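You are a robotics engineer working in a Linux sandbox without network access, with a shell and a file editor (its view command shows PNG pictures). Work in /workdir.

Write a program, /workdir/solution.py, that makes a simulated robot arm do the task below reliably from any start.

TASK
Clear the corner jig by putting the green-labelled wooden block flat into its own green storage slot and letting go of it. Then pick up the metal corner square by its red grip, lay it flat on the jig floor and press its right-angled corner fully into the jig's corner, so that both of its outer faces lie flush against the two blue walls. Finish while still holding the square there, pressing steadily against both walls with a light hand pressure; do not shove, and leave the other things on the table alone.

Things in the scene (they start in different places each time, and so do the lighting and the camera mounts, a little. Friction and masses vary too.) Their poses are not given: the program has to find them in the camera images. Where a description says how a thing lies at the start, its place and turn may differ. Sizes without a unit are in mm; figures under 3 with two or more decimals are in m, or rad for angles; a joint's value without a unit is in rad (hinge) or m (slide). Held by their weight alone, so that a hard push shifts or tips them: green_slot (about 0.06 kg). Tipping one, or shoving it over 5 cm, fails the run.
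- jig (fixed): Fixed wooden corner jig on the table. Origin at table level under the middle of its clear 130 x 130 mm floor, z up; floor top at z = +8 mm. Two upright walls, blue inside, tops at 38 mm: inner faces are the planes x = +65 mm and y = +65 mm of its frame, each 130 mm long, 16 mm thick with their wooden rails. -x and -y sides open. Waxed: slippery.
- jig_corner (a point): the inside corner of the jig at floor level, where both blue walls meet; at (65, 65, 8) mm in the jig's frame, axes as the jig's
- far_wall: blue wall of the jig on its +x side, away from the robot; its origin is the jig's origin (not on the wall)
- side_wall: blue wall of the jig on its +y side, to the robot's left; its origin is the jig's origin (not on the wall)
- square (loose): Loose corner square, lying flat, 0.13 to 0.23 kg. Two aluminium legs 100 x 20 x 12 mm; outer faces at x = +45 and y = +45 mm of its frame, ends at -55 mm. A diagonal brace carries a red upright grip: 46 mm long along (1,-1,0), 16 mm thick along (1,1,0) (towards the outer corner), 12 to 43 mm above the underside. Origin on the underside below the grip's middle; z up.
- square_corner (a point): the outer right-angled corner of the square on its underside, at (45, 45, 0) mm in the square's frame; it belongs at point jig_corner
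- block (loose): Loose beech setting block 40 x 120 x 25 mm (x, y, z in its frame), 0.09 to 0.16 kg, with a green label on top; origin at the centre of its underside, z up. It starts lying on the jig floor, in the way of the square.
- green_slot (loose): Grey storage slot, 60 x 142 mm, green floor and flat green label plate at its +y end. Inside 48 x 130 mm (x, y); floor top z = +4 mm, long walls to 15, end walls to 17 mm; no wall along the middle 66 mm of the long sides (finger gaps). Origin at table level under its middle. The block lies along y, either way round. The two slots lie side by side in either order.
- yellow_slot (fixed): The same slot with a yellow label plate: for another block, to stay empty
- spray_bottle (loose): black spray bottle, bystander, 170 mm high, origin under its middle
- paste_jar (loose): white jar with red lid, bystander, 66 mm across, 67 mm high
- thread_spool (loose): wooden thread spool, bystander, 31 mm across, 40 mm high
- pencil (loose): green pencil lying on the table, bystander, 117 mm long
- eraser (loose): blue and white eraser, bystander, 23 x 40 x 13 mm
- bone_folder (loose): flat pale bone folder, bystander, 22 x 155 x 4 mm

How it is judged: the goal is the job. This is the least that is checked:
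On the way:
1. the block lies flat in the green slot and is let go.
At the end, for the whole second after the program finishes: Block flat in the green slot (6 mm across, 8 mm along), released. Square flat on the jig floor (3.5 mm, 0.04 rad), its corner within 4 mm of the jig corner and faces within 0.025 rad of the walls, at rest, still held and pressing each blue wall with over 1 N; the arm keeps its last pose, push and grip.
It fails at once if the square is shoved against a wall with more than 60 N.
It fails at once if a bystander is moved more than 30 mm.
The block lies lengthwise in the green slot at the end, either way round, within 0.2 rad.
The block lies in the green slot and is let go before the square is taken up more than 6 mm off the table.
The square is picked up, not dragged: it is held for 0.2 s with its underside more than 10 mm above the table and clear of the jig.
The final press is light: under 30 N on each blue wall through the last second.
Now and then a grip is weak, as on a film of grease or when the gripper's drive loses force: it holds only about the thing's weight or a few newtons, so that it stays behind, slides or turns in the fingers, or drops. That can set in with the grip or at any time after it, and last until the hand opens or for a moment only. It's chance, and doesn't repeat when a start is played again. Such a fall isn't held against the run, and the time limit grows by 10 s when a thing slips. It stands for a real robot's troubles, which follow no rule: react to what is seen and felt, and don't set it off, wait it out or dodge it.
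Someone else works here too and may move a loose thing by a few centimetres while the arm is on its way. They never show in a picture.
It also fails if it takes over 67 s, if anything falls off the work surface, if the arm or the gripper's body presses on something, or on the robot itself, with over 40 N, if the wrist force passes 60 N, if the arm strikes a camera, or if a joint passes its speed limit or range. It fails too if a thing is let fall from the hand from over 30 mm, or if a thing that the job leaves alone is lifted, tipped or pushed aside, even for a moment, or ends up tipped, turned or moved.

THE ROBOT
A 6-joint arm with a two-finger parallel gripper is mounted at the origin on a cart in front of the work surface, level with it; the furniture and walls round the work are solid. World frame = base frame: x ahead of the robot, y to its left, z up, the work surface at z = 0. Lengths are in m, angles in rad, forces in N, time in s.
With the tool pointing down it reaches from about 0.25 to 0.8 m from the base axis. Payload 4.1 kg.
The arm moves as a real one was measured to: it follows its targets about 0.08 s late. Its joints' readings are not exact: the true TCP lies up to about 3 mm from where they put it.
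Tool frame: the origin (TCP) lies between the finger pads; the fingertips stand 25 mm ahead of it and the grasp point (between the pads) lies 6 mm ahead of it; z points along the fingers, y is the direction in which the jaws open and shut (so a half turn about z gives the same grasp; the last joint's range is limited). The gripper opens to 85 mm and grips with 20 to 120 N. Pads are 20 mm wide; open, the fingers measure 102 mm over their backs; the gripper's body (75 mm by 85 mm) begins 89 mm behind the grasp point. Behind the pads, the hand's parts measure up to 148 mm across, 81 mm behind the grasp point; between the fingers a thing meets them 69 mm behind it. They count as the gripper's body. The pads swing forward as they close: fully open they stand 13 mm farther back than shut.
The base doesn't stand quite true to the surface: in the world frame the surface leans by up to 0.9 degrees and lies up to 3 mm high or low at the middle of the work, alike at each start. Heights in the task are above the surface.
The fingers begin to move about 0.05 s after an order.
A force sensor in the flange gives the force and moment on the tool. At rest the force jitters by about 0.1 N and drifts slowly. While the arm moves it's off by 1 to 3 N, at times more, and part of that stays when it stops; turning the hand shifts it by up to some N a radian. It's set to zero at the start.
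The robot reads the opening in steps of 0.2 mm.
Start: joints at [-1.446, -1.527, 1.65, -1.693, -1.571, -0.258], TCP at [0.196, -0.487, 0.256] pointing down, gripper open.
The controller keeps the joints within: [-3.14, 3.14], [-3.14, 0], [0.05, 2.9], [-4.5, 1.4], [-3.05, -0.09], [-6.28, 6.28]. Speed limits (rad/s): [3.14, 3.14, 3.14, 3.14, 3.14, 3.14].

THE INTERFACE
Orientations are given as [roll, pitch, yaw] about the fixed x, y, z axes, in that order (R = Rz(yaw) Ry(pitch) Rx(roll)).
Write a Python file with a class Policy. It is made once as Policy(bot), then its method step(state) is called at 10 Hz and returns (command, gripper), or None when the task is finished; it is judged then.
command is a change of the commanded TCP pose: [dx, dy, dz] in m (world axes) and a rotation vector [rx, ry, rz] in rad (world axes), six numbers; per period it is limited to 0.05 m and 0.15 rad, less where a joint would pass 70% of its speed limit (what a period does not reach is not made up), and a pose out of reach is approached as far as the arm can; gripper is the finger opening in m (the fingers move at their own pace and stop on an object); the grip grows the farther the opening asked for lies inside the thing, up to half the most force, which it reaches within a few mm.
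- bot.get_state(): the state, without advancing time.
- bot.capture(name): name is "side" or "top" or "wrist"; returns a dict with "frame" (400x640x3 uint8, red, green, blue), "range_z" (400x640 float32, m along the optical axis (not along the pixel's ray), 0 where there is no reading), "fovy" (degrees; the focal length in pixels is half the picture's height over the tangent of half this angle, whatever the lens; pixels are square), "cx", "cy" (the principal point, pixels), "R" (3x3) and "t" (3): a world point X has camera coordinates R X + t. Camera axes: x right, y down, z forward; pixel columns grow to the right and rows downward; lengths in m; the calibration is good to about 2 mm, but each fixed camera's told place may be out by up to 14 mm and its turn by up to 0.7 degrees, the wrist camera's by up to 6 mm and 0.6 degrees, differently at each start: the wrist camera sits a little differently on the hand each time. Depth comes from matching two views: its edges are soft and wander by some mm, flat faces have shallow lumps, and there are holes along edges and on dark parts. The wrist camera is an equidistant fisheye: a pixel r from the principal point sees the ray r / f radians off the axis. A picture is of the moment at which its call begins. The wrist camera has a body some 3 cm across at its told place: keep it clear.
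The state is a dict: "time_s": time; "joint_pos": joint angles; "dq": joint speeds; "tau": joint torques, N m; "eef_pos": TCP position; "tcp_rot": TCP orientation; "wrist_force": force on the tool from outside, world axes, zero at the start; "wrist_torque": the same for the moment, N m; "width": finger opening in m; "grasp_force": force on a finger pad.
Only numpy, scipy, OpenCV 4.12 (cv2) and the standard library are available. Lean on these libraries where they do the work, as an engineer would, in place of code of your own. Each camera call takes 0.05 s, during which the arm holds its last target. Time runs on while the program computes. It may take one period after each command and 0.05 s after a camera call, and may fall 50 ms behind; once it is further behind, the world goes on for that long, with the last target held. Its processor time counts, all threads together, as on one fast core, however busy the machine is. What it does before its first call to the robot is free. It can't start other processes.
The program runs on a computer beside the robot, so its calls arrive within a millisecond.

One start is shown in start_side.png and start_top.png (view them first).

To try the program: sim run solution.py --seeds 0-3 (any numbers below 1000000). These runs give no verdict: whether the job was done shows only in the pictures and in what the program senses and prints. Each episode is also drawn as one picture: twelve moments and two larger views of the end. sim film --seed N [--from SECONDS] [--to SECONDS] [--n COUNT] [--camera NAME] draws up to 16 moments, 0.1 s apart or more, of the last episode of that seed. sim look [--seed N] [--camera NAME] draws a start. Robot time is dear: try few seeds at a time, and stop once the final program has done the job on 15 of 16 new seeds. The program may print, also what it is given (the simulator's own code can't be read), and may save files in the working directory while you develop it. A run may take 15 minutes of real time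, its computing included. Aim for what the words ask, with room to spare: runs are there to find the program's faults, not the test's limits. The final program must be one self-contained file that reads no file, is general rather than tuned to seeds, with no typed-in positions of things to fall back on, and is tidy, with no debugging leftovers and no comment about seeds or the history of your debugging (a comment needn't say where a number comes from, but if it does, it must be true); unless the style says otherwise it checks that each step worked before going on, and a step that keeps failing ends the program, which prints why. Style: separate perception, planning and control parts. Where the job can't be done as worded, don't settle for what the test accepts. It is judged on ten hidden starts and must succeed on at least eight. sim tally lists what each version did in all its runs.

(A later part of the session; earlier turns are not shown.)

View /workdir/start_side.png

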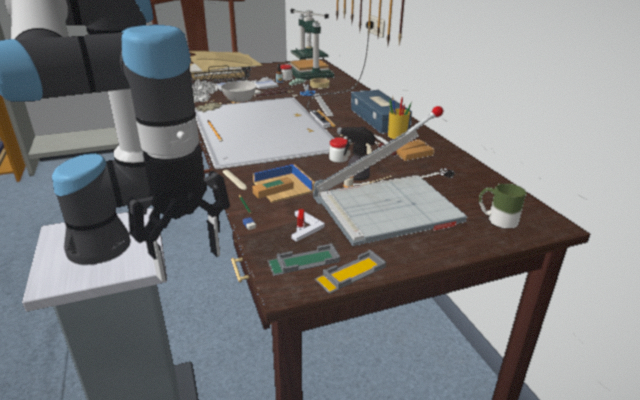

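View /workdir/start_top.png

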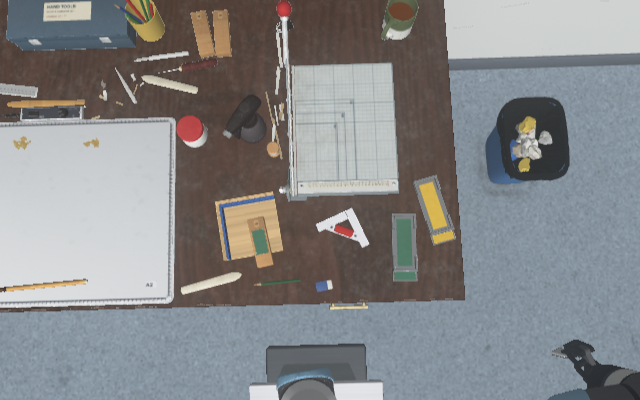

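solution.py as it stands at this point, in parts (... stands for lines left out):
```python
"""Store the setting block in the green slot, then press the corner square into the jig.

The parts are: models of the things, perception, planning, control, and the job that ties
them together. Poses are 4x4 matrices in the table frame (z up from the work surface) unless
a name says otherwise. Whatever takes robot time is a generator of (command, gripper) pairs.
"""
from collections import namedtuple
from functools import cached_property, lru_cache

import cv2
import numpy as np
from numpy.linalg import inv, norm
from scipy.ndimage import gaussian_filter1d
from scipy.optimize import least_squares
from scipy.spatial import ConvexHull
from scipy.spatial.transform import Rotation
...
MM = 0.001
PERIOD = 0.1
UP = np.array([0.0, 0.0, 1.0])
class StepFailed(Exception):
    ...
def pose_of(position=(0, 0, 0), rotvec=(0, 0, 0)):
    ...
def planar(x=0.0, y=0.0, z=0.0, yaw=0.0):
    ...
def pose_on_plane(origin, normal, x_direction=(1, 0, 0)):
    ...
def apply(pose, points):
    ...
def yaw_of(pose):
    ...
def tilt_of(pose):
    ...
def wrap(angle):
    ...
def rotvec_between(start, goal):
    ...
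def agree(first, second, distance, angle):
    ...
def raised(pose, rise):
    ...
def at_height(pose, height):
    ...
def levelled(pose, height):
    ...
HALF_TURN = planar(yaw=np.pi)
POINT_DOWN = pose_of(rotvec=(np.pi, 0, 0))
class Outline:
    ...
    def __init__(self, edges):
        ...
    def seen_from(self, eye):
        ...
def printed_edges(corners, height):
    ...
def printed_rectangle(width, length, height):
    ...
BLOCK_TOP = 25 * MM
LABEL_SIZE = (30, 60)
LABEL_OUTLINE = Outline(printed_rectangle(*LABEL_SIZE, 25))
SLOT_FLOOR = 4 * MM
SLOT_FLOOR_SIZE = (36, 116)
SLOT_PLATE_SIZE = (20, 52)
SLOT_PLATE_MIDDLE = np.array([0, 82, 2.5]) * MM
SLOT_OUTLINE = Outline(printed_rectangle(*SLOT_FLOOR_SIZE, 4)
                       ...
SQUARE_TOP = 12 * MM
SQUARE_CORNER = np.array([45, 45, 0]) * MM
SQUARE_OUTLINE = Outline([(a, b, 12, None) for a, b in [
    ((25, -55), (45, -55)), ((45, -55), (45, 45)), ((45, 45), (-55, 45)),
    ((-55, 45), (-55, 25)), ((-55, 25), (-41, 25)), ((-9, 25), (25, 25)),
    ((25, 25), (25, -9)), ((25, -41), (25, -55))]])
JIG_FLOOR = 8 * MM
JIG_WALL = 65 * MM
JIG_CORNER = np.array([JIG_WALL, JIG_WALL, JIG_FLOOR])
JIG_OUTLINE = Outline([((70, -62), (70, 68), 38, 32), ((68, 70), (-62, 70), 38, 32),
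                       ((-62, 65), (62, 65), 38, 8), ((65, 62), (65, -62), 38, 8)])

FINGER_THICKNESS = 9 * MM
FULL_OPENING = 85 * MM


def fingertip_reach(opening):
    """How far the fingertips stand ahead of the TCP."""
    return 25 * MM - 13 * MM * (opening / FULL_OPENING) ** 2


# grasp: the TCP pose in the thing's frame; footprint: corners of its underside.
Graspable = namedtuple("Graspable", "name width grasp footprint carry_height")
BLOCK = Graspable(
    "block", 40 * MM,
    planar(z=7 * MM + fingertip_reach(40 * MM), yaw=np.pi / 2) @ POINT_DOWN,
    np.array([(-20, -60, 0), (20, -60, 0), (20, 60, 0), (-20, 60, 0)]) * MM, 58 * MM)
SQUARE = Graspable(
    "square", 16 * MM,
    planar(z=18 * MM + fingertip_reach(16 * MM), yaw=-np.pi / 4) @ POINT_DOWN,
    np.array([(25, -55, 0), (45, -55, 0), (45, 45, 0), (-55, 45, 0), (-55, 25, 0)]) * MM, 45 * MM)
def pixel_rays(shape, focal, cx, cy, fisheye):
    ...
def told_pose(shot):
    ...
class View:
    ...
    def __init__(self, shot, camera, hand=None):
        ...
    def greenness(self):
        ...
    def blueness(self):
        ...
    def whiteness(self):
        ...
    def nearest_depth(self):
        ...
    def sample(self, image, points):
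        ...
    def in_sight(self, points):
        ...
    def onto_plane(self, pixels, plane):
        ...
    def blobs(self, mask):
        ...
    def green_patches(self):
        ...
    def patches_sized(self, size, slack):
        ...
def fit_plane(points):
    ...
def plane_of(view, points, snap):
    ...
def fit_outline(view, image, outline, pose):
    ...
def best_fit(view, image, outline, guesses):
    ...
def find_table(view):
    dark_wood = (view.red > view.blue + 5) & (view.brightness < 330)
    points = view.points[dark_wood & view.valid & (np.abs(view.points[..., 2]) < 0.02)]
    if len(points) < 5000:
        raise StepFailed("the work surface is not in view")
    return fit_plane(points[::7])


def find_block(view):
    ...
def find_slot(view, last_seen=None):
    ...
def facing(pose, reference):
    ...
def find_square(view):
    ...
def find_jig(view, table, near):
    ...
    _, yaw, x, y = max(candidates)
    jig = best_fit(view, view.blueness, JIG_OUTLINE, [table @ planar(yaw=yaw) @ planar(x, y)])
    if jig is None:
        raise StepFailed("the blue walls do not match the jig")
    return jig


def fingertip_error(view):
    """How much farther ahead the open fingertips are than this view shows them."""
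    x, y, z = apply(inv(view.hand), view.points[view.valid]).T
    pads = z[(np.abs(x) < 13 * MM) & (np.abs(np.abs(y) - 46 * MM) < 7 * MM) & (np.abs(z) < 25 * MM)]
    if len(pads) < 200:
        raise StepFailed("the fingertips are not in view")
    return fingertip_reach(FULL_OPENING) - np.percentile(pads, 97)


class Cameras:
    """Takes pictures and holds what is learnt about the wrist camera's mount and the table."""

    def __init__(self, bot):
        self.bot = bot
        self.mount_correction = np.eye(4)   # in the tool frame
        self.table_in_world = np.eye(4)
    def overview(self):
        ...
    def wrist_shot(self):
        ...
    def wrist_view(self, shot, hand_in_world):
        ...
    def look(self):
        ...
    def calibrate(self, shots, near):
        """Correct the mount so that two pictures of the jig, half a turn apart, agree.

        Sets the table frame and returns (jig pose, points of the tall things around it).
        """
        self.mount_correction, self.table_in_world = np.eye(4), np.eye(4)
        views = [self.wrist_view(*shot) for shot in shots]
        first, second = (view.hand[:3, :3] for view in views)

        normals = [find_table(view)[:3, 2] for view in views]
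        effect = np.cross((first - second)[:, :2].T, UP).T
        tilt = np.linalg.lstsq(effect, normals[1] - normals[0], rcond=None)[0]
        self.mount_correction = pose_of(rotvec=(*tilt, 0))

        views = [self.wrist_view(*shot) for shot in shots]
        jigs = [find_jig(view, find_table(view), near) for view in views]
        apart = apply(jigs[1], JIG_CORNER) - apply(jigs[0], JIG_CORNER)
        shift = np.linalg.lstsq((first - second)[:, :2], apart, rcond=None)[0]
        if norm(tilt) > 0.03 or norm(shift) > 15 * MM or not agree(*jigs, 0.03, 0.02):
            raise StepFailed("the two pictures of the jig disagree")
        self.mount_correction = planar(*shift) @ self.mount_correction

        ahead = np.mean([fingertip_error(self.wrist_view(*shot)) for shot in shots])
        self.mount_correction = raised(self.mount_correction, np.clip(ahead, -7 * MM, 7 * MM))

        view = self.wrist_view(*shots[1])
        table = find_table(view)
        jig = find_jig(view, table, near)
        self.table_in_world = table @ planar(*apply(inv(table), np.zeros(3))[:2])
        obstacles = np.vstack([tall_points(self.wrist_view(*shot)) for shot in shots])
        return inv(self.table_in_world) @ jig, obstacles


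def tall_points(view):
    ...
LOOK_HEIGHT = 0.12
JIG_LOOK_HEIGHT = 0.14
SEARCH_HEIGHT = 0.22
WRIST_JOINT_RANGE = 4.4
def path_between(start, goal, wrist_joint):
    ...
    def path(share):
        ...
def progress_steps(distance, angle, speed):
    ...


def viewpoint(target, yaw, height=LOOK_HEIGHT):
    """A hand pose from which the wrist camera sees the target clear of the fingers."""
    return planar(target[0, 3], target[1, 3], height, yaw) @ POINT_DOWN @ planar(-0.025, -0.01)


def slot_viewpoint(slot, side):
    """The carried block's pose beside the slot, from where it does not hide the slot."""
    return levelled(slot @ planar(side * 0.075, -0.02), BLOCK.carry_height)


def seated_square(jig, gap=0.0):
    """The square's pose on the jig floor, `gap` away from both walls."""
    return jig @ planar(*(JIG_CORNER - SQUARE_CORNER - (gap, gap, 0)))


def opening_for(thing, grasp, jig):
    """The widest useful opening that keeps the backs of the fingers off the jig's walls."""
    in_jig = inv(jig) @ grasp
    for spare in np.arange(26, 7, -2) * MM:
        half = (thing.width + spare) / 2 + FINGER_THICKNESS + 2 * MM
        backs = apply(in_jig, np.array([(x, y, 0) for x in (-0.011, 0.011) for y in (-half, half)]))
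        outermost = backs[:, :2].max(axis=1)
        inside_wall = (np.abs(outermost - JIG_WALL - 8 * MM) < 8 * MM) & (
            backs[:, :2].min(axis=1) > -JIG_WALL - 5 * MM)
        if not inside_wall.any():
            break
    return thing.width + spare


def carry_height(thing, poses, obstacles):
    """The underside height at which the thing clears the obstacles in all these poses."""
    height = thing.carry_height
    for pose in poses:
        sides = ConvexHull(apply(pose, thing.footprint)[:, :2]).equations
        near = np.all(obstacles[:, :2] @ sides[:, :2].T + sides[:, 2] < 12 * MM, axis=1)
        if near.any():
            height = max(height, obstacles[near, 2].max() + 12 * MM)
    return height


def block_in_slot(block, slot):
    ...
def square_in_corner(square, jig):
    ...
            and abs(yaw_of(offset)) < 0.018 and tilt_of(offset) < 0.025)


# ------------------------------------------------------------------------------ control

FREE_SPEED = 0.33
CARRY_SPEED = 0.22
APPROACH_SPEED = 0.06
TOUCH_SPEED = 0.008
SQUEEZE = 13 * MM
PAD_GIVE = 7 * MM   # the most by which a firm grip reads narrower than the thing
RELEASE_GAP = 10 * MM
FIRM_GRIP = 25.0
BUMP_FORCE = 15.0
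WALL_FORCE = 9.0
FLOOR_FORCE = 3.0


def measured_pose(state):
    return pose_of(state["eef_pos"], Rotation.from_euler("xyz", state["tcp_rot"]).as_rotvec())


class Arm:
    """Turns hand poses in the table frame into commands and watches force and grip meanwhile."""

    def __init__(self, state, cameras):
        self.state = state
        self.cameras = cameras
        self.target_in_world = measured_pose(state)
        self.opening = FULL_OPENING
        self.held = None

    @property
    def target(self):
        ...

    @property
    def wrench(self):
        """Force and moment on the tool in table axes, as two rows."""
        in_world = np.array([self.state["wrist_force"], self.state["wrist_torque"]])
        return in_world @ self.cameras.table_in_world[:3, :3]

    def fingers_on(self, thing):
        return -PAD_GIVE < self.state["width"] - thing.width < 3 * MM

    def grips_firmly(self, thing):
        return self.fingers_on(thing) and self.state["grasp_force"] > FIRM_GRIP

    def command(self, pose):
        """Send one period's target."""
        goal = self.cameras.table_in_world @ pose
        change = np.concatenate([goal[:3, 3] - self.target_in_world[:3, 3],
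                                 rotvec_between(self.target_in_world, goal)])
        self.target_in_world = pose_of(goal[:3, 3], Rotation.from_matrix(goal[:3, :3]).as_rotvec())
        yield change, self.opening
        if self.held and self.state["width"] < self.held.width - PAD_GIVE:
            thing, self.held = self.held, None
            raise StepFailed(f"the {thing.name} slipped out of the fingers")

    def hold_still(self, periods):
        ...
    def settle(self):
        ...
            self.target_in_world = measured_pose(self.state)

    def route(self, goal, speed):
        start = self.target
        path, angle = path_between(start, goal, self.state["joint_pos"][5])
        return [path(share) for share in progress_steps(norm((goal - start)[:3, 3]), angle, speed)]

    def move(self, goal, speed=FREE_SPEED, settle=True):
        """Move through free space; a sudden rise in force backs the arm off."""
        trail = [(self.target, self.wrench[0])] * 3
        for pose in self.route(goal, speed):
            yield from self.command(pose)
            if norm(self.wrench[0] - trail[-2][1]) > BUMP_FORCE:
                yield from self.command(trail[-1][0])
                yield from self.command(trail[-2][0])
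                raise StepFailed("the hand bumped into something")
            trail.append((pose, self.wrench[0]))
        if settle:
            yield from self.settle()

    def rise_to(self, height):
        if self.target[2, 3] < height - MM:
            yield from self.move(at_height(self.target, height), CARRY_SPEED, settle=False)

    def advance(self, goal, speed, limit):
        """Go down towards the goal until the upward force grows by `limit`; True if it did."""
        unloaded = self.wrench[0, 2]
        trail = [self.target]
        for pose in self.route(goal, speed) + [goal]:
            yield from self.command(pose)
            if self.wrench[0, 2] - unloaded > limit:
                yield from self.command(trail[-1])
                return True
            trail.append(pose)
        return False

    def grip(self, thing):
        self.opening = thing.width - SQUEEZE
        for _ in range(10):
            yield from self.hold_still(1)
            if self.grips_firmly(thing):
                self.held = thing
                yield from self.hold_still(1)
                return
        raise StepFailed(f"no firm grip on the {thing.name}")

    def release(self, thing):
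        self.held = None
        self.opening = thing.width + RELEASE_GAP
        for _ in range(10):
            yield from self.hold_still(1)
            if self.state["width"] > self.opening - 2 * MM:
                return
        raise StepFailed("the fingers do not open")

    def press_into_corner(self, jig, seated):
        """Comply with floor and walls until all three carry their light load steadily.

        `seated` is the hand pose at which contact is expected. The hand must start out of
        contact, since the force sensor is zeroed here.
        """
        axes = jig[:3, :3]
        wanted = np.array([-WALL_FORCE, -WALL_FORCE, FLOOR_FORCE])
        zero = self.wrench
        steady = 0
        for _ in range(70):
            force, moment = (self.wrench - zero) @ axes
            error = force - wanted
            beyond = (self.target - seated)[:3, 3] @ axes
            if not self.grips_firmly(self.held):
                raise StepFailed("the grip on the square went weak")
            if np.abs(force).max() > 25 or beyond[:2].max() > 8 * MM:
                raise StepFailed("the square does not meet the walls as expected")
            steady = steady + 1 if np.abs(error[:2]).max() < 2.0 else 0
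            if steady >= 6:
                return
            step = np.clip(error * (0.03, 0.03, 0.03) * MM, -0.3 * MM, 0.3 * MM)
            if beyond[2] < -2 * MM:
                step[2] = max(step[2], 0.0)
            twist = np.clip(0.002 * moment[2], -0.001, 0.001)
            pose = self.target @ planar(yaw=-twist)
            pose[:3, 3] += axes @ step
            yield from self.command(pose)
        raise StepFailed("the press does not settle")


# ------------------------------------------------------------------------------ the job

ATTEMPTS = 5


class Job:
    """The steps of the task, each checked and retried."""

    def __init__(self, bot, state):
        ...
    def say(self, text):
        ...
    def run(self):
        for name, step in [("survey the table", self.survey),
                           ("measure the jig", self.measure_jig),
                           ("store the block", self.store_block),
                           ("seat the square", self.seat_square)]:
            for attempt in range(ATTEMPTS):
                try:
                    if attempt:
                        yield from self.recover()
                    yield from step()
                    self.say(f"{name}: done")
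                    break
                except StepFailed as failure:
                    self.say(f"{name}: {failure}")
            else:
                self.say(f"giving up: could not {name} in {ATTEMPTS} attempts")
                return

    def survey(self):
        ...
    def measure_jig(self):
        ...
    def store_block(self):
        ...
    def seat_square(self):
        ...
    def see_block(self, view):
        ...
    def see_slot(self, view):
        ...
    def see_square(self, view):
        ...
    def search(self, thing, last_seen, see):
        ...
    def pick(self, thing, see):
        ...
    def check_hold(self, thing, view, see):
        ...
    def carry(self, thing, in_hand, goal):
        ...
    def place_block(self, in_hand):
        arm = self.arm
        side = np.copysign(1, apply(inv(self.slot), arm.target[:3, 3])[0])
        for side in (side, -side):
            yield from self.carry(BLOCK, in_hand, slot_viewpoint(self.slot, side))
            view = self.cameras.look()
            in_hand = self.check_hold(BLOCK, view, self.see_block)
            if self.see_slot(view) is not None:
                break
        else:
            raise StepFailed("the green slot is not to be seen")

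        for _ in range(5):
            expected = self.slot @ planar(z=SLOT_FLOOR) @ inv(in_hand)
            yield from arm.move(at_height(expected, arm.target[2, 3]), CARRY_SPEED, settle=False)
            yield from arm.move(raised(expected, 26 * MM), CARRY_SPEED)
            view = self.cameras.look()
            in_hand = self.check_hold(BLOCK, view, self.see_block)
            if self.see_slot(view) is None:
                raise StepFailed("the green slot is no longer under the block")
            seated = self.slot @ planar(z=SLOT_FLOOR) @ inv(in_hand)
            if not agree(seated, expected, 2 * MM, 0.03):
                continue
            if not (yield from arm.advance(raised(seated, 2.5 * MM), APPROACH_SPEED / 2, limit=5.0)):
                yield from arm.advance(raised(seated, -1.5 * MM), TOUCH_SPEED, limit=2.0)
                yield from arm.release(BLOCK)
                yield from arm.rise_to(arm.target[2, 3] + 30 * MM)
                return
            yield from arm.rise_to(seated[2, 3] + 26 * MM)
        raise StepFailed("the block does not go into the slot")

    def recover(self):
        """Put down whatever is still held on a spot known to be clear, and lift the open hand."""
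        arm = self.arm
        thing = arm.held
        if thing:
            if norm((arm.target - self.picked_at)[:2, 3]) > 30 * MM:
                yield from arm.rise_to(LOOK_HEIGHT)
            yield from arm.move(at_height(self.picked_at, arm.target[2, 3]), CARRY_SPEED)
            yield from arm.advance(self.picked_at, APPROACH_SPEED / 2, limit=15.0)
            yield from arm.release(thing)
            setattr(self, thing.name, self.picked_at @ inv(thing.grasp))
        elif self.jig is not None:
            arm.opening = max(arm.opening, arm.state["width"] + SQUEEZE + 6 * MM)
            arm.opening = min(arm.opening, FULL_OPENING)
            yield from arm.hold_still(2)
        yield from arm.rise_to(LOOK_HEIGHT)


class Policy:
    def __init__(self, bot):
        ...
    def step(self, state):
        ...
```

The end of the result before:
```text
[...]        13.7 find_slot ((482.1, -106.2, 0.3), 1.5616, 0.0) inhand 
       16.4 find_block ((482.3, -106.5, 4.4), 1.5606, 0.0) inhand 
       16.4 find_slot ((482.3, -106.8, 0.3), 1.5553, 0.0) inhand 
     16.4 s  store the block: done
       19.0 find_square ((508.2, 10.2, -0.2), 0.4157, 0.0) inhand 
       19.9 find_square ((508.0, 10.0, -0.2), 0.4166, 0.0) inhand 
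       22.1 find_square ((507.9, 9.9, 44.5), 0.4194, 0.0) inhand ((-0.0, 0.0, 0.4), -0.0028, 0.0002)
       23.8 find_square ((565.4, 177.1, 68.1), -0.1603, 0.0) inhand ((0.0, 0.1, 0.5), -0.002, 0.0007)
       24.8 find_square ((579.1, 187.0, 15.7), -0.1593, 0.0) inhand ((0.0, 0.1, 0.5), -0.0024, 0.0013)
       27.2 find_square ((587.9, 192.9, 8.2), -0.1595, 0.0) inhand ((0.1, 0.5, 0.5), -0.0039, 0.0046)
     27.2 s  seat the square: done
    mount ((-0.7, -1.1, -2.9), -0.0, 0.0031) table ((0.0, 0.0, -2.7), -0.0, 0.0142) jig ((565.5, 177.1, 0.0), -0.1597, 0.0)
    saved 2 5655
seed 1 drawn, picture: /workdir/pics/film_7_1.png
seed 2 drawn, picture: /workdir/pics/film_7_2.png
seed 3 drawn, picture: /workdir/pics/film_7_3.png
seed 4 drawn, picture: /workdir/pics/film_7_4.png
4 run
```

```bash
cd /workdir; cat > ft.py <<'E'
import glob,pickle
from solution import *
o=[]
for k,true in((3,2.4),(4,.5),(1,4.3)):
    t,shot,cam,hand=pickle.load(open(glob.glob(f'd/r{k}_*')[0],'rb'))[0][0]
    v=View(shot,cam,hand);Q=apply(inv(hand),v.points)*1000
    m=v.valid&(Q[...,2]<30)&(Q[...,2]>-110)&(abs(Q[...,0])<60);q=Q[m];col=shot['frame'][m][:,::-1]
    im=np.full((600,1200,3),(200,255,200),'u1')
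    r=np.clip(((q[:,2]+true+110)*4).astype(int),0,599)
    im[r,np.clip((q[:,1]*4+350).astype(int),0,699)]=col;im[r,np.clip((q[:,0]*4+950).astype(int),0,1199)]=col
    for z in(-90,-80,-70,-50,0,12): im[int((z+110)*4),::4]=(0,0,255)
    o.append(im)
    x,y,z=Q[v.valid].T;b=v.brightness[v.valid]
    s=(abs(x)<13)&(abs(abs(y)-46)<7)&(abs(z)<25)
    print(true,'tip',(np.percentile(z[s],[70,80,90,97])+true).round(1),end=' ')
    for sg in(1,-1):
        s=(abs(x)<10)&(abs(sg*y-42.7)<1)&(z<25)&(z>-62)&(b<100);print('pad',(np.percentile(z[s],[2,10,50,90,98])+true).round(1),end=' ')
    s=(abs(y)<30)&(x>-30)&(x<45)&(z<-40);print('palm',s.sum(),(np.percentile(z[s],[10,50,90])+true).round(1),np.percentile(x[s],[10,50,90]).round(1))
cv2.imwrite('m.png',np.vstack(o))
E
python3 ft.py
```

View /workdir/m.png

```text
2.4 tip [-1.4  2.5  7.  13.5] pad [-49.9 -48.2 -37.9 -16.5  -4.7] pad [-49.7 -46.8 -27.3  -1.8   7.3] palm 6979 [-105.9  -96.3  -87. ] [10.1 12.4 19. ]
0.5 tip [-1.3  2.1  6.5 13.3] pad [-49.8 -48.1 -27.1  -1.4   8. ] pad [-49.5 -46.2 -23.9   1.3   6.8] palm 6227 [-105.6  -96.2  -86.9] [10.2 15.6 19.2]
4.3 tip [-0.   4.1  7.7 15. ] pad [-49.4 -46.9 -30.2  -3.7   5.5] pad [-49.1 -46.1 -27.4   0.1   8. ] palm 7131 [-106.1  -96.3  -87.2] [10.3 16.1 19.4]
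```

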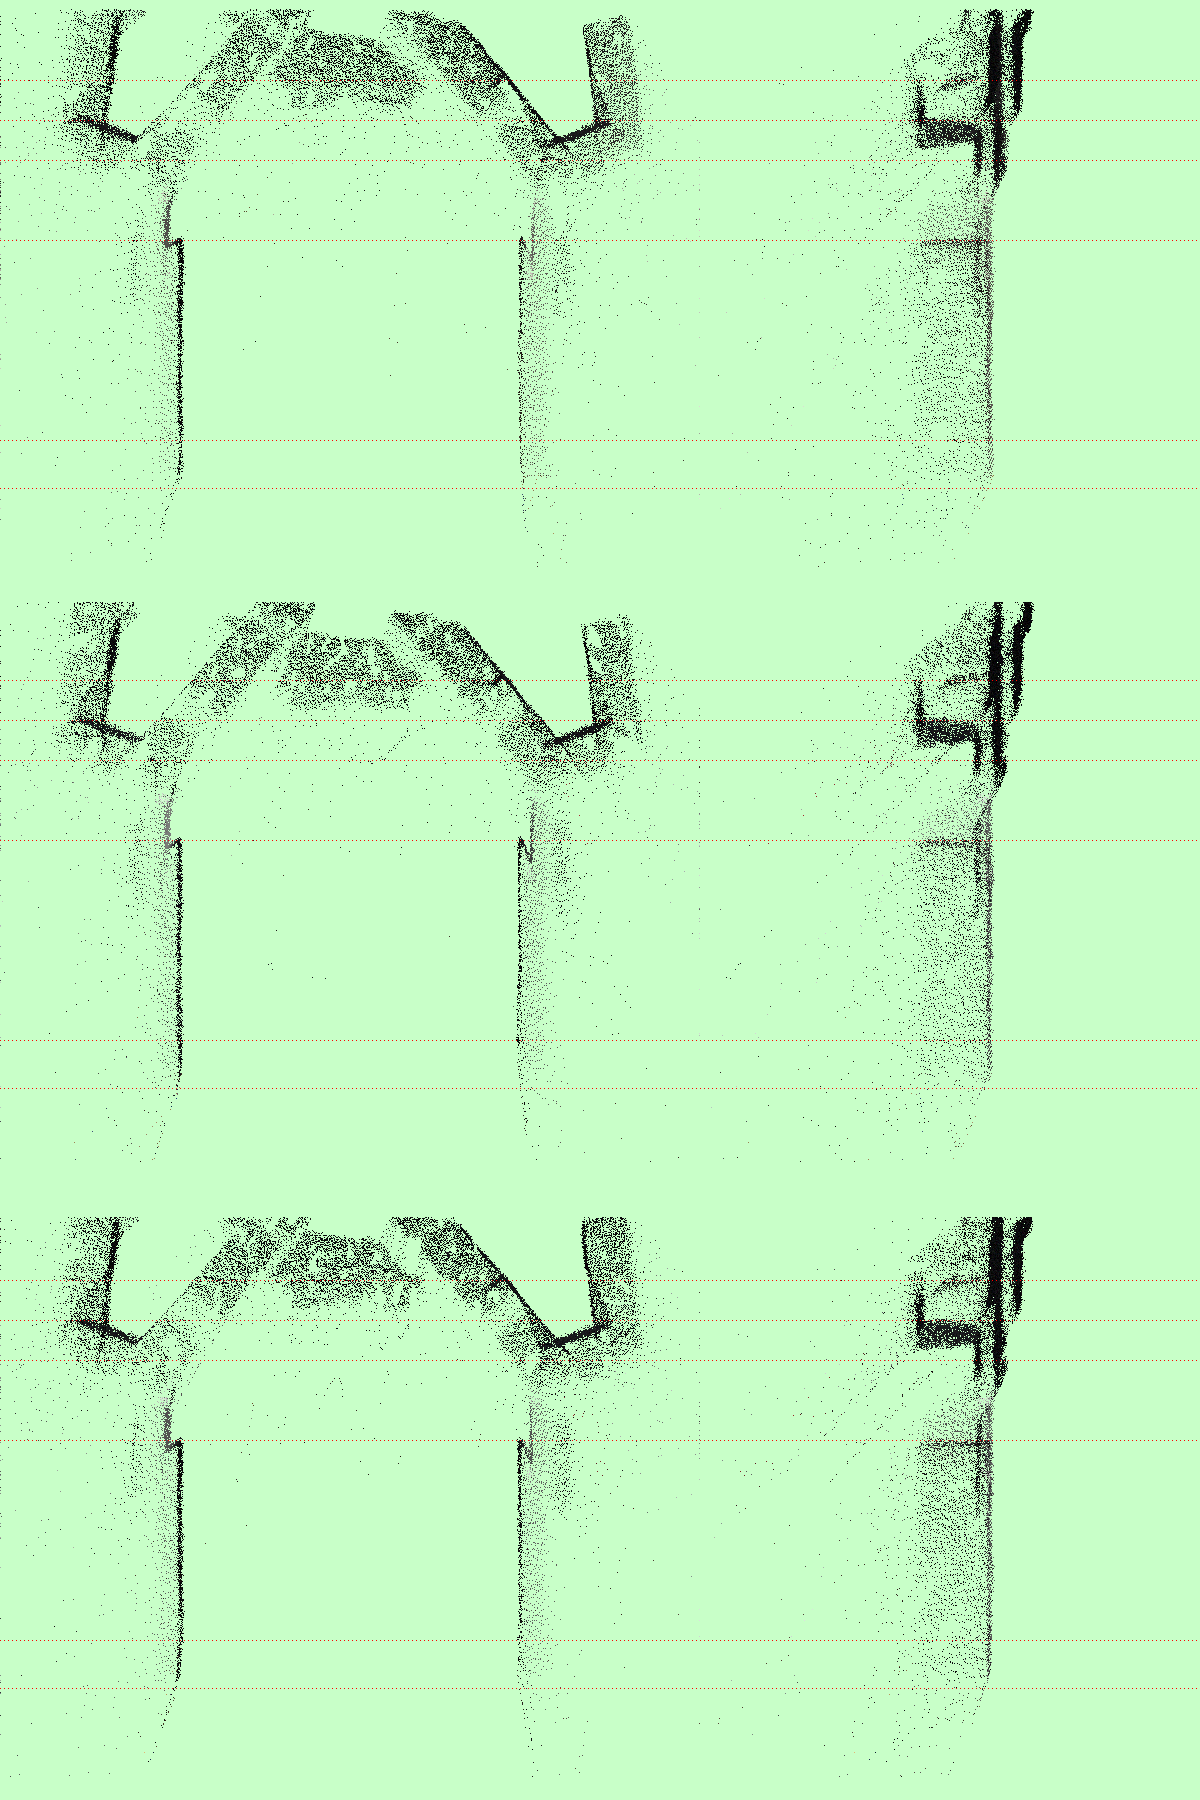

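```bash
cd /workdir; python3 - <<'E'
s=open('solution.py').read()
def rep(a,b):
    global s
    assert s.count(a)==1,(a,s.count(a));s=s.replace(a,b)
def between(a,b,new):
    global s
    i=s.index(a);j=s.index(b,i) if b else len(s);s=s[:i]+new+s[j:]
between('def fingertip_error','class Cameras','''def mount_error_ahead(view):
    """The camera's offset along the fingers, from where it shows the open gripper's palm."""
    x, y, z = apply(inv(view.hand), view.points[view.valid]).T
    palm = z[(x > -30 * MM) & (x < 45 * MM) & (np.abs(y) < 30 * MM) & (z < -40 * MM)]
    if len(palm) < 1000:
        raise StepFailed("the gripper's palm is not in view")
    return PALM_Z - np.median(palm)


''')
rep('fingertip_error(self','mount_error_ahead(self')
rep('FULL_OPENING = 85 * MM\n','FULL_OPENING = 85 * MM\nPALM_Z = -96.3 * MM   # tool z of the middle of what the wrist camera sees of the open palm\n')
rep('view.brightness < 330','view.brightness < 400')
between('def slot_viewpoint','def seated_square','''def slot_viewpoint(slot, jig, distance):
    """A pose for the carried block on the jig's side of the slot, which leaves the slot in view."""
    side = apply(inv(slot), jig[:3, 3])[0]
    return slot @ planar(np.copysign(distance, side), -0.02)


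''')
between('def opening_for','def carry_height','''def plan_grasp(thing, pose, view):
    """(TCP pose in the thing's frame, opening) with room for the fingers, nearest to the ideal."""
    points = apply(inv(pose @ thing.grasp), view.points[view.valid])
    points = points[np.all(np.abs(points) < 0.06, axis=1)]
    along, across = points[:, 0], np.abs(points[:, 1]) - thing.width / 2
    above_tips = fingertip_reach(thing.width) - points[:, 2]
    options = []
    for lift, slide, gap in product((0, 5, 9), (0, -12, 12), (12, 8, 5)):
        in_the_way = ((np.abs(along - slide * MM) < 13 * MM)
                      & (across > 5 * MM) & (across < (gap + 2) * MM + FINGER_THICKNESS)
                      & (above_tips > (lift - 2) * MM) & (above_tips < 40 * MM))
        options.append((in_the_way.sum() // 15, len(options), lift, slide, gap))
    _, _, lift, slide, gap = min(options)
    return thing.grasp @ planar(slide * MM, 0, -lift * MM), thing.width + 2 * gap * MM


''')
rep('from functools import cached_property, lru_cache\n','from functools import cached_property, lru_cache\nfrom itertools import product\n')
rep('APPROACH_SPEED = 0.06\nTOUCH_SPEED = 0.008\n','LOWER_SPEED = 0.06\nGUARDED_SPEED = 0.025\nTOUCH_SPEED = 0.006\n')
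rep('FLOOR_FORCE = 3.0\n','FLOOR_FORCE = 3.0\nPRESS_GAIN = 0.03 * MM   # travel per period and newton of force error\nTWIST_GAIN = 0.002       # turn per period and newton metre\n')
rep('error * (0.03, 0.03, 0.03) * MM','error * PRESS_GAIN')
rep('0.002 * moment[2]','TWIST_GAIN * moment[2]')
rep('''        yield change, self.opening
        if self.held and self.state["width"] < self.held.width - PAD_GIVE:
            thing, self.held = self.held, None
''','''        yield change, self.opening
        if self.held and self.state["width"] < self.held.width - PAD_GIVE:
            thing, self.held = self.held, None
            yield from self.command(raised(self.target, 10 * MM))
''')
between('    def move(self','    def grip(self','''    def move(self, goal, speed=FREE_SPEED, settle=True):
        """Move through free space; a sudden change in force backs the arm off."""
        trail = [(self.target, self.wrench[0])] * 3
        for pose in self.route(goal, speed):
            yield from self.command(pose)
            if norm(self.wrench[0] - trail[-2][1]) > BUMP_FORCE:
                yield from self.command(trail[-2][0])
                raise StepFailed("the hand bumped into something")
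            trail.append((pose, self.wrench[0]))
        if settle:
            yield from self.settle()

    def withdraw(self, goal, speed):
        """Move out of a contact, where a change in force is no bump."""
        for pose in self.route(goal, speed):
            yield from self.command(pose)

    def rise_to(self, height, speed=CARRY_SPEED):
        if self.target[2, 3] < height - MM:
            yield from self.withdraw(at_height(self.target, height), speed)

    def advance(self, goal, speed, limit):
        """Go down towards the goal until the upward force grows by `limit`; True if it did."""
        unloaded = self.wrench[0, 2]
        trail = [self.target] * 2
        for pose in self.route(goal, speed) + [goal]:
            yield from self.command(pose)
            if self.wrench[0, 2] - unloaded > limit:
                yield from self.command(trail[-2 if speed > TOUCH_SPEED else -1])
                return True
            trail.append(pose)
        return False

''')
between('ATTEMPTS = 5','class Policy','''ATTEMPTS = 6


class Job:
    """The steps of the task, each checked and retried."""

    def __init__(self, bot, state):
        self.cameras = Cameras(bot)
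        self.arm = Arm(state, self.cameras)
        self.last_seen = {}
        self.slot = self.jig = self.obstacles = None
        self.grasp = None        # the planned TCP pose in the held thing's frame
        self.rest_pose = None    # a clear place to put the held thing down if a step fails

    def say(self, text):
        print(f"{self.arm.state['time_s']:5.1f} s  {text}")

    def run(self):
        for name, step in [("survey the table", self.survey),
                           ("measure the jig", self.measure_jig),
                           ("store the block", self.store_block),
                           ("seat the square", self.seat_square)]:
            for attempt in range(ATTEMPTS):
                try:
                    if attempt:
                        yield from self.recover()
                    self.say(f"{name}: {(yield from step())}")
                    break
                except StepFailed as failure:
                    self.say(f"{name} failed: {failure}")
            else:
                self.say(f"giving up: could not {name} in {ATTEMPTS} attempts")
                return

    def survey(self):
        yield from self.arm.hold_still(1)
        view = self.cameras.overview()
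        if not self.see_slot(view):
            raise StepFailed("the top camera does not see the green slot")
        for thing in (BLOCK, SQUARE):
            if self.see(thing, view) is None:
                raise StepFailed(f"the top camera does not see the {thing.name}")
        return "found the slot, the block and the square"

    def measure_jig(self):
        """Look at the jig, which the block lies in, from two opposite sides."""
        block, yaw = self.last_seen[BLOCK.name], yaw_of(self.slot @ BLOCK.grasp)
        yield from self.arm.move(viewpoint(block, yaw + np.pi, JIG_LOOK_HEIGHT))
        first = self.cameras.wrist_shot()
        view = self.cameras.wrist_view(*first)
        rough = find_jig(view, find_table(view), block)
        yield from self.arm.move(viewpoint(rough @ planar(-0.02, 0.035), yaw, JIG_LOOK_HEIGHT))
        self.jig, self.obstacles = self.cameras.calibrate([first, self.cameras.wrist_shot()], rough)
        return "found, and the wrist camera is calibrated"

    def store_block(self):
        view = yield from self.search(BLOCK)
        if not self.block_is_stored(view):
            in_hand = yield from self.pick(BLOCK, view)
            yield from self.place_block(in_hand)
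            yield from self.arm.move(viewpoint(self.slot, yaw_of(self.arm.target), 0.09))
            if not self.block_is_stored(self.cameras.look()):
                raise StepFailed("the block does not lie flat in the slot")
        return describe(inv(self.slot @ planar(z=SLOT_FLOOR)) @ self.last_seen[BLOCK.name])

    def seat_square(self):
        arm = self.arm
        view = yield from self.search(SQUARE)
        in_hand = yield from self.pick(SQUARE, view)
        yield from self.carry(SQUARE, in_hand, seated_square(self.jig, gap=20 * MM))
        self.rest_pose = seated_square(self.jig, gap=15 * MM)
        for gap, clearance, speed in [(8, 8, LOWER_SPEED), (2.5, 1.5, GUARDED_SPEED)]:
            in_hand = self.check_hold(SQUARE, self.cameras.look())
            goal = raised(seated_square(self.jig, gap * MM), clearance * MM)
            yield from arm.move(goal @ inv(in_hand), speed)
        forces = yield from arm.press_into_corner(self.jig, seated_square(self.jig) @ inv(in_hand))
        square = self.see(SQUARE, self.cameras.look())
        if square is None or not square_in_corner(square, self.jig):
            raise StepFailed("the square does not sit flush in the corner")
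        return (f"{describe(inv(seated_square(self.jig)) @ square)}, "
                f"pressing with {forces[0]:.1f} N and {forces[1]:.1f} N")

    def see(self, thing, view):
        """The thing's pose in this view, or None. The block's y axis points like the slot's."""
        pose = find_block(view) if thing is BLOCK else find_square(view)
        if pose is not None:
            pose = self.last_seen[thing.name] = facing(pose, self.slot) if thing is BLOCK else pose
        return pose

    def see_slot(self, view):
        slot = find_slot(view, self.slot)
        if slot is not None:
            self.slot = slot
        return slot is not None

    def block_is_stored(self, view):
        slot_seen, block = self.see_slot(view), self.see(BLOCK, view)
        return slot_seen and block is not None and block_in_slot(block, self.slot)

    def search(self, thing):
        """Returns a view of the thing, taken from higher up if it is not where it was."""
        self.arm.opening = FULL_OPENING
        pose = self.last_seen[thing.name]
        if thing is self.arm.lost:
            pose = self.arm.lost_at @ inv(self.grasp)
        self.arm.lost = None
        yaw = yaw_of(pose @ thing.grasp)
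        for height, turn in [(LOOK_HEIGHT, 0), (SEARCH_HEIGHT, 0), (SEARCH_HEIGHT, np.pi / 2)]:
            yield from self.arm.move(viewpoint(pose, yaw + turn, height))
            view = self.cameras.look()
            if self.see(thing, view) is not None:
                return view
        raise StepFailed(f"the {thing.name} is not to be seen lying face up")

    def pick(self, thing, view):
        """Grip and lift the thing just seen in this view; returns its pose in the hand."""
        arm = self.arm
        expected = self.last_seen[thing.name]
        if tilt_of(expected) > 0.7:
            raise StepFailed(f"the {thing.name} lies too steeply to be gripped")
        self.grasp, arm.opening = plan_grasp(thing, expected, view)
        above = expected @ self.grasp @ planar(z=-40 * MM)
        if not agree(levelled(above, 0), levelled(arm.target, 0), 0.05, 0.4):
            yield from arm.move(at_height(above, max(LOOK_HEIGHT, above[2, 3])), settle=False)
        yield from arm.move(above, CARRY_SPEED)
        pose = self.see(thing, self.cameras.look())
        if pose is not None and thing is BLOCK:
            pose = facing(pose, expected)
        if pose is None or not agree(pose, expected, 5 * MM, 0.12):
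            raise StepFailed(f"the {thing.name} has been moved")
        if (yield from arm.advance(pose @ self.grasp, GUARDED_SPEED, limit=6.0)):
            raise StepFailed(f"the fingers were stopped on the way down to the {thing.name}")
        self.rest_pose = pose
        yield from arm.grip(thing)
        yield from arm.rise_to(arm.target[2, 3] + max(thing.carry_height - pose[2, 3], 0.03), 0.1)
        yield from arm.settle()
        return self.check_hold(thing, self.cameras.look())

    def check_hold(self, thing, view, shift=5 * MM, turn=0.1):
        """The thing's pose in the hand, provided it has not slipped further than allowed."""
        pose = self.see(thing, view)
        if pose is None:
            raise StepFailed(f"the {thing.name} is not to be seen in the hand")
        in_hand = inv(view.hand) @ pose
        if thing is BLOCK:
            in_hand = facing(in_hand, inv(self.grasp))
        if not agree(in_hand, inv(self.grasp), shift, turn):
            raise StepFailed(f"the {thing.name} has slipped in the fingers")
        return in_hand

    def carry(self, thing, in_hand, goal):
        """Take the held thing to a place above the goal, no higher than the obstacles demand."""
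        poses = [hand @ in_hand for hand in self.arm.route(goal @ inv(in_hand), CARRY_SPEED)]
        above = at_height(goal, carry_height(thing, poses, self.obstacles)) @ inv(in_hand)
        yield from self.arm.rise_to(above[2, 3] - 3 * MM)
        yield from self.arm.move(above, CARRY_SPEED)

    def place_block(self, in_hand):
        """Find the slot from beside it, then lower the block into it and let go."""
        for distance in (0.075, 0.11, 0.075):
            yield from self.carry(BLOCK, in_hand, slot_viewpoint(self.slot, self.jig, distance))
            view = self.cameras.look()
            in_hand = self.check_hold(BLOCK, view, 15 * MM, 0.3)
            if self.see_slot(view) and (yield from self.lower_block(in_hand)):
                yield from self.arm.release(BLOCK)
                yield from self.arm.rise_to(self.arm.target[2, 3] + 30 * MM, 0.1)
                return
        raise StepFailed("the green slot is not to be seen, or the block does not go into it")

    def lower_block(self, in_hand):
        """Line the block up just above the slot and set it down; True if it reached the floor."""
        arm = self.arm
        for _ in range(4):
            expected = self.slot @ planar(z=SLOT_FLOOR) @ inv(in_hand)
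            yield from arm.move(at_height(expected, arm.target[2, 3]), CARRY_SPEED, settle=False)
            yield from arm.move(raised(expected, 30 * MM), LOWER_SPEED)
            view = self.cameras.look()
            in_hand = self.check_hold(BLOCK, view, 15 * MM, 0.3)
            if not self.see_slot(view):
                return False
            seated = self.slot @ planar(z=SLOT_FLOOR) @ inv(in_hand)
            if agree(seated, expected, 2.5 * MM, 0.04):
                if not (yield from arm.advance(raised(seated, 2.5 * MM), GUARDED_SPEED, limit=5.0)):
                    yield from arm.advance(raised(seated, -1.5 * MM), TOUCH_SPEED, limit=2.0)
                    return True
            yield from arm.rise_to(seated[2, 3] + 30 * MM)
        return False

    def recover(self):
        """Put down whatever is still held on a spot known to be clear, and lift the open hand."""
        arm, thing = self.arm, self.arm.held
        if thing:
            down = self.rest_pose @ self.grasp
            if norm((arm.target - down)[:2, 3]) > 30 * MM:
                yield from arm.rise_to(LOOK_HEIGHT)
                yield from arm.move(at_height(down, arm.target[2, 3]), CARRY_SPEED, settle=False)
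            height = np.clip(arm.target[2, 3], down[2, 3] + 2 * MM, down[2, 3] + 50 * MM)
            yield from arm.withdraw(at_height(down, height), LOWER_SPEED)
            yield from arm.settle()
            yield from arm.advance(down, GUARDED_SPEED, limit=12.0)
            yield from arm.release(thing)
            self.last_seen[thing.name] = self.rest_pose
        elif arm.opening < arm.state["width"] + MM:
            arm.opening = min(arm.state["width"] + RELEASE_GAP + 4 * MM, FULL_OPENING)
            yield from arm.hold_still(3)
        yield from arm.rise_to(LOOK_HEIGHT)


def describe(offset):
    x, y, z = offset[:3, 3] / MM
    return (f"off by ({x:.1f}, {y:.1f}, {z:.1f}) mm, turned {yaw_of(offset):.3f} rad, "
            f"tilted {tilt_of(offset):.3f} rad")


''')
# a lost thing is looked for under the hand
rep('''        if thing is self.arm.lost:
            pose = self.arm.lost_at @ inv(self.grasp)
        self.arm.lost = None
''','')
rep('''                except StepFailed as failure:
                    self.say(f"{name} failed: {failure}")
''','''                except StepFailed as failure:
                    self.say(f"{name} failed: {failure}")
                    if isinstance(failure, Dropped):
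                        self.last_seen[failure.thing.name] = self.arm.target @ inv(self.grasp)
''')
rep('raise StepFailed(f"the {thing.name} slipped out of the fingers")','raise Dropped(thing)')
rep('''had."""

''','''had."""


class Dropped(StepFailed):
    def __init__(self, thing):
        super().__init__(f"the {thing.name} slipped out of the fingers")
        self.thing = thing

''')
rep('''                    self.say(f"{name}: {(yield from step())}")
''','''                    outcome = yield from step()
                    self.say(f"{name}: {outcome}")
''')
rep('''            if steady >= 6:
                return
''','''            if steady >= 6:
                return -force[:2]
''')
rep('''since the force sensor is zeroed here.
''','''since the force sensor is zeroed here. Returns the push towards each wall.
''')
rep('''        elif arm.opening < arm.state["width"] + MM:
''','''        elif arm.squeezing:
            arm.squeezing = False
''')
s=s.replace('''        elif arm.squeezing:
            arm.squeezing = False
            arm.opening = min(arm.state["width"] + RELEASE_GAP + 4 * MM, FULL_OPENING)
            yield from arm.hold_still(3)
''','''        elif arm.closed_on:
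            yield from arm.release()
''').replace("arm.release(thing)","arm.release()").replace("arm.release(BLOCK)","arm.release()")
rep('''        self.held = None

    @property
    def target''','''        self.closed_on = None   # what the fingers were told to close on
        self.held = None        # the same, once and for as long as it is gripped

    @property
    def target''')
rep('''        self.opening = thing.width - SQUEEZE
''','''        self.opening, self.closed_on = thing.width - SQUEEZE, thing
''')
rep('''    def release(self, thing):
        self.held = None
        self.opening = thing.width + RELEASE_GAP
''','''    def release(self):
        self.opening = self.closed_on.width + RELEASE_GAP
        self.closed_on = self.held = None
''')
between('    def fingers_on','    def command','''    def grips_firmly(self, thing):
        return (-PAD_GIVE < self.state["width"] - thing.width < 3 * MM
                and self.state["grasp_force"] > FIRM_GRIP)

''')
open('solution.py','w').write(s)
E
sed -i 's/^VERB=True/VERB=False/' tail.py
cat >> tail.py <<'E'
_pg=plan_grasp
def plan_grasp(t,p,v):
    g,o=_pg(t,p,v);print('   grasp',((inv(t.grasp)@g)[:3,3]*1000).round(),round(o*1000),_f(p));return g,o
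E
cat solution.py tail.py > dev.py; sim run dev.py --seeds 5-10
```

```text
seed 5: ran (31.02 s, 0.17 s of it while the program computed)
  peaks (forces smoothed over 0.04 s; joint_speed as a share of its limit): {'wrist_N': 25.34, 'joint_speed': 0.51}
  printed:
      0.1 s  survey the table: found the slot, the block and the square
      5.8 s  measure the jig: found, and the wrist camera is calibrated
       grasp [0. 0. 0.] 64 ((489.7, 159.9, 8.6), 1.3022, 0.0)
     17.9 s  store the block: off by (0.5, 0.4, 0.1) mm, turned 0.007 rad, tilted 0.000 rad
       grasp [-0.  0.  0.] 40 ((463.6, -79.9, -0.2), -2.984, 0.0)
     29.7 s  seat the square: off by (-0.6, 0.0, 0.3) mm, turned -0.001 rad, tilted 0.000 rad, pressing with 8.9 N and 8.3 N
    mount ((-4.1, -2.7, 4.8), -0.0, 0.0015) table ((0.0, 0.1, -8.9), -0.0, 0.0142) jig ((529.6, 172.6, 0.0), -0.0878, 0.0)
    saved 7 5295
seed 6: ran (31.71 s, 0.16 s of it while the program computed)
  peaks (forces smoothed over 0.04 s; joint_speed as a share of its limit): {'wrist_N': 11.56, 'joint_speed': 0.42}
  printed:
      0.1 s  survey the table: found the slot, the block and the square
      5.9 s  measure the jig: found, and the wrist camera is calibrated
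       grasp [0. 0. 0.] 64 ((566.3, 155.0, 8.7), 1.4573, 0.0)
     18.8 s  store the block: off by (-0.8, -0.2, 0.3) mm, turned -0.012 rad, tilted 0.000 rad
       grasp [-0.  0.  0.] 40 ((507.9, -64.2, -0.0), -1.1439, 0.0)
     30.4 s  seat the square: off by (-0.7, -0.5, 0.5) mm, turned 0.001 rad, tilted 0.000 rad, pressing with 8.5 N and 8.2 N
    mount ((0.7, -2.6, 3.4), -0.0, 0.0043) table ((0.0, 0.0, -1.2), -0.0, 0.0143) jig ((572.2, 164.7, -0.0), -0.0477, 0.0)
    saved 8 5721
seed 7: ran (30.09 s, 0.14 s of it while the program computed)
  peaks (forces smoothed over 0.04 s; joint_speed as a share of its limit): {'wrist_N': 11.99, 'joint_speed': 0.42}
  printed:
      0.1 s  survey the table: found the slot, the block and the square
      5.9 s  measure the jig: found, and the wrist camera is calibrated
       grasp [0. 0. 0.] 64 ((517.7, 165.1, 8.6), 1.5953, 0.0)
     17.8 s  store the block: off by (0.1, 0.1, 0.1) mm, turned 0.001 rad, tilted 0.000 rad
       grasp [-0.  0.  0.] 40 ((498.0, -33.5, -0.2), -0.8506, 0.0)
     28.7 s  seat the square: off by (-0.6, -0.8, 0.2) mm, turned -0.001 rad, tilted 0.000 rad, pressing with 8.4 N and 8.2 N
    mount ((0.8, 0.6, 2.8), 0.0, 0.0054) table ((0.0, 0.0, -2.5), -0.0, 0.0143) jig ((548.1, 165.8, -0.0), -0.101, 0.0)
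    saved 6 5481
seed 8: ran (30.71 s, 0.16 s of it while the program computed)
  peaks (forces smoothed over 0.04 s; joint_speed as a share of its limit): {'wrist_N': 12.57, 'joint_speed': 0.42}; upsets: ['green_slot was moved 16 mm at 12.5 s']
  printed:
      0.1 s  survey the table: found the slot, the block and the square
      5.9 s  measure the jig: found, and the wrist camera is calibrated
       grasp [0. 0. 0.] 64 ((518.3, 195.6, 8.6), 1.6307, 0.0)
     17.9 s  store the block: off by (0.0, 0.2, 0.1) mm, turned 0.001 rad, tilted 0.000 rad
       grasp [-0.  0.  0.] 40 ((473.5, 14.1, -0.1), -1.7696, 0.0)
     29.4 s  seat the square: off by (-0.5, -0.1, 0.1) mm, turned -0.001 rad, tilted 0.000 rad, pressing with 8.8 N and 8.5 N
    mount ((1.5, 0.9, 2.0), 0.0, 0.005) table ((0.0, 0.0, -1.8), -0.0, 0.0142) jig ((525.6, 212.1, 0.0), 0.1114, 0.0)
    saved 5 5256
seed 9: ran (32.78 s, 0.13 s of it while the program computed)
  peaks (forces smoothed over 0.04 s; joint_speed as a share of its limit): {'wrist_N': 12.42, 'joint_speed': 0.42}; upsets: ['green_slot was moved 22 mm at 13.2 s']
  printed:
      0.1 s  survey the table: found the slot, the block and the square
      6.0 s  measure the jig: found, and the wrist camera is calibrated
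       grasp [0. 0. 0.] 64 ((580.3, 175.2, 8.5), 1.8515, 0.0)
     19.2 s  store the block: off by (0.6, 0.2, 0.1) mm, turned 0.008 rad, tilted 0.000 rad
       grasp [-0.  0.  0.] 40 ((484.2, 0.2, -0.2), -1.4297, 0.0)
     31.4 s  seat the square: off by (-0.4, -0.4, 0.2) mm, turned -0.002 rad, tilted 0.000 rad, pressing with 8.8 N and 8.1 N
    mount ((-0.3, -3.6, 2.1), -0.0, 0.0075) table ((0.0, 0.0, -1.7), -0.0, 0.0143) jig ((594.6, 179.7, 0.0), 0.1129, 0.0)
    saved 9 5945
seed 10: ran (32.32 s, 0.17 s of it while the program computed)
  peaks (forces smoothed over 0.04 s; joint_speed as a share of its limit): {'wrist_N': 11.98, 'joint_speed': 0.42}
  printed:
      0.1 s  survey the table: found the slot, the block and the square
      5.9 s  measure the jig: found, and the wrist camera is calibrated
       grasp [0. 0. 0.] 64 ((572.3, 143.0, 8.5), 1.572, 0.0)
     18.4 s  store the block: off by (-0.3, 0.2, 0.1) mm, turned -0.007 rad, tilted 0.000 rad
       grasp [-0.  0.  0.] 40 ((454.0, -70.4, -0.2), -0.1577, 0.0)
     31.0 s  seat the square: off by (-0.4, -0.5, 0.2) mm, turned -0.003 rad, tilted 0.000 rad, pressing with 8.4 N and 8.3 N
    mount ((3.7, 2.8, -0.2), 0.0, 0.0054) table ((0.0, 0.1, -3.5), -0.0, 0.0144) jig ((597.4, 162.0, 0.0), -0.1341, 0.0)
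    saved 10 5974
seed 5 drawn, picture: /workdir/pics/film_13_5.png
seed 6 drawn, picture: /workdir/pics/film_13_6.png
seed 7 drawn, picture: /workdir/pics/film_13_7.png
seed 8 drawn, picture: /workdir/pics/film_13_8.png
seed 9 drawn, picture: /workdir/pics/film_13_9.png
seed 10 drawn, picture: /workdir/pics/film_13_10.png
6 run
```

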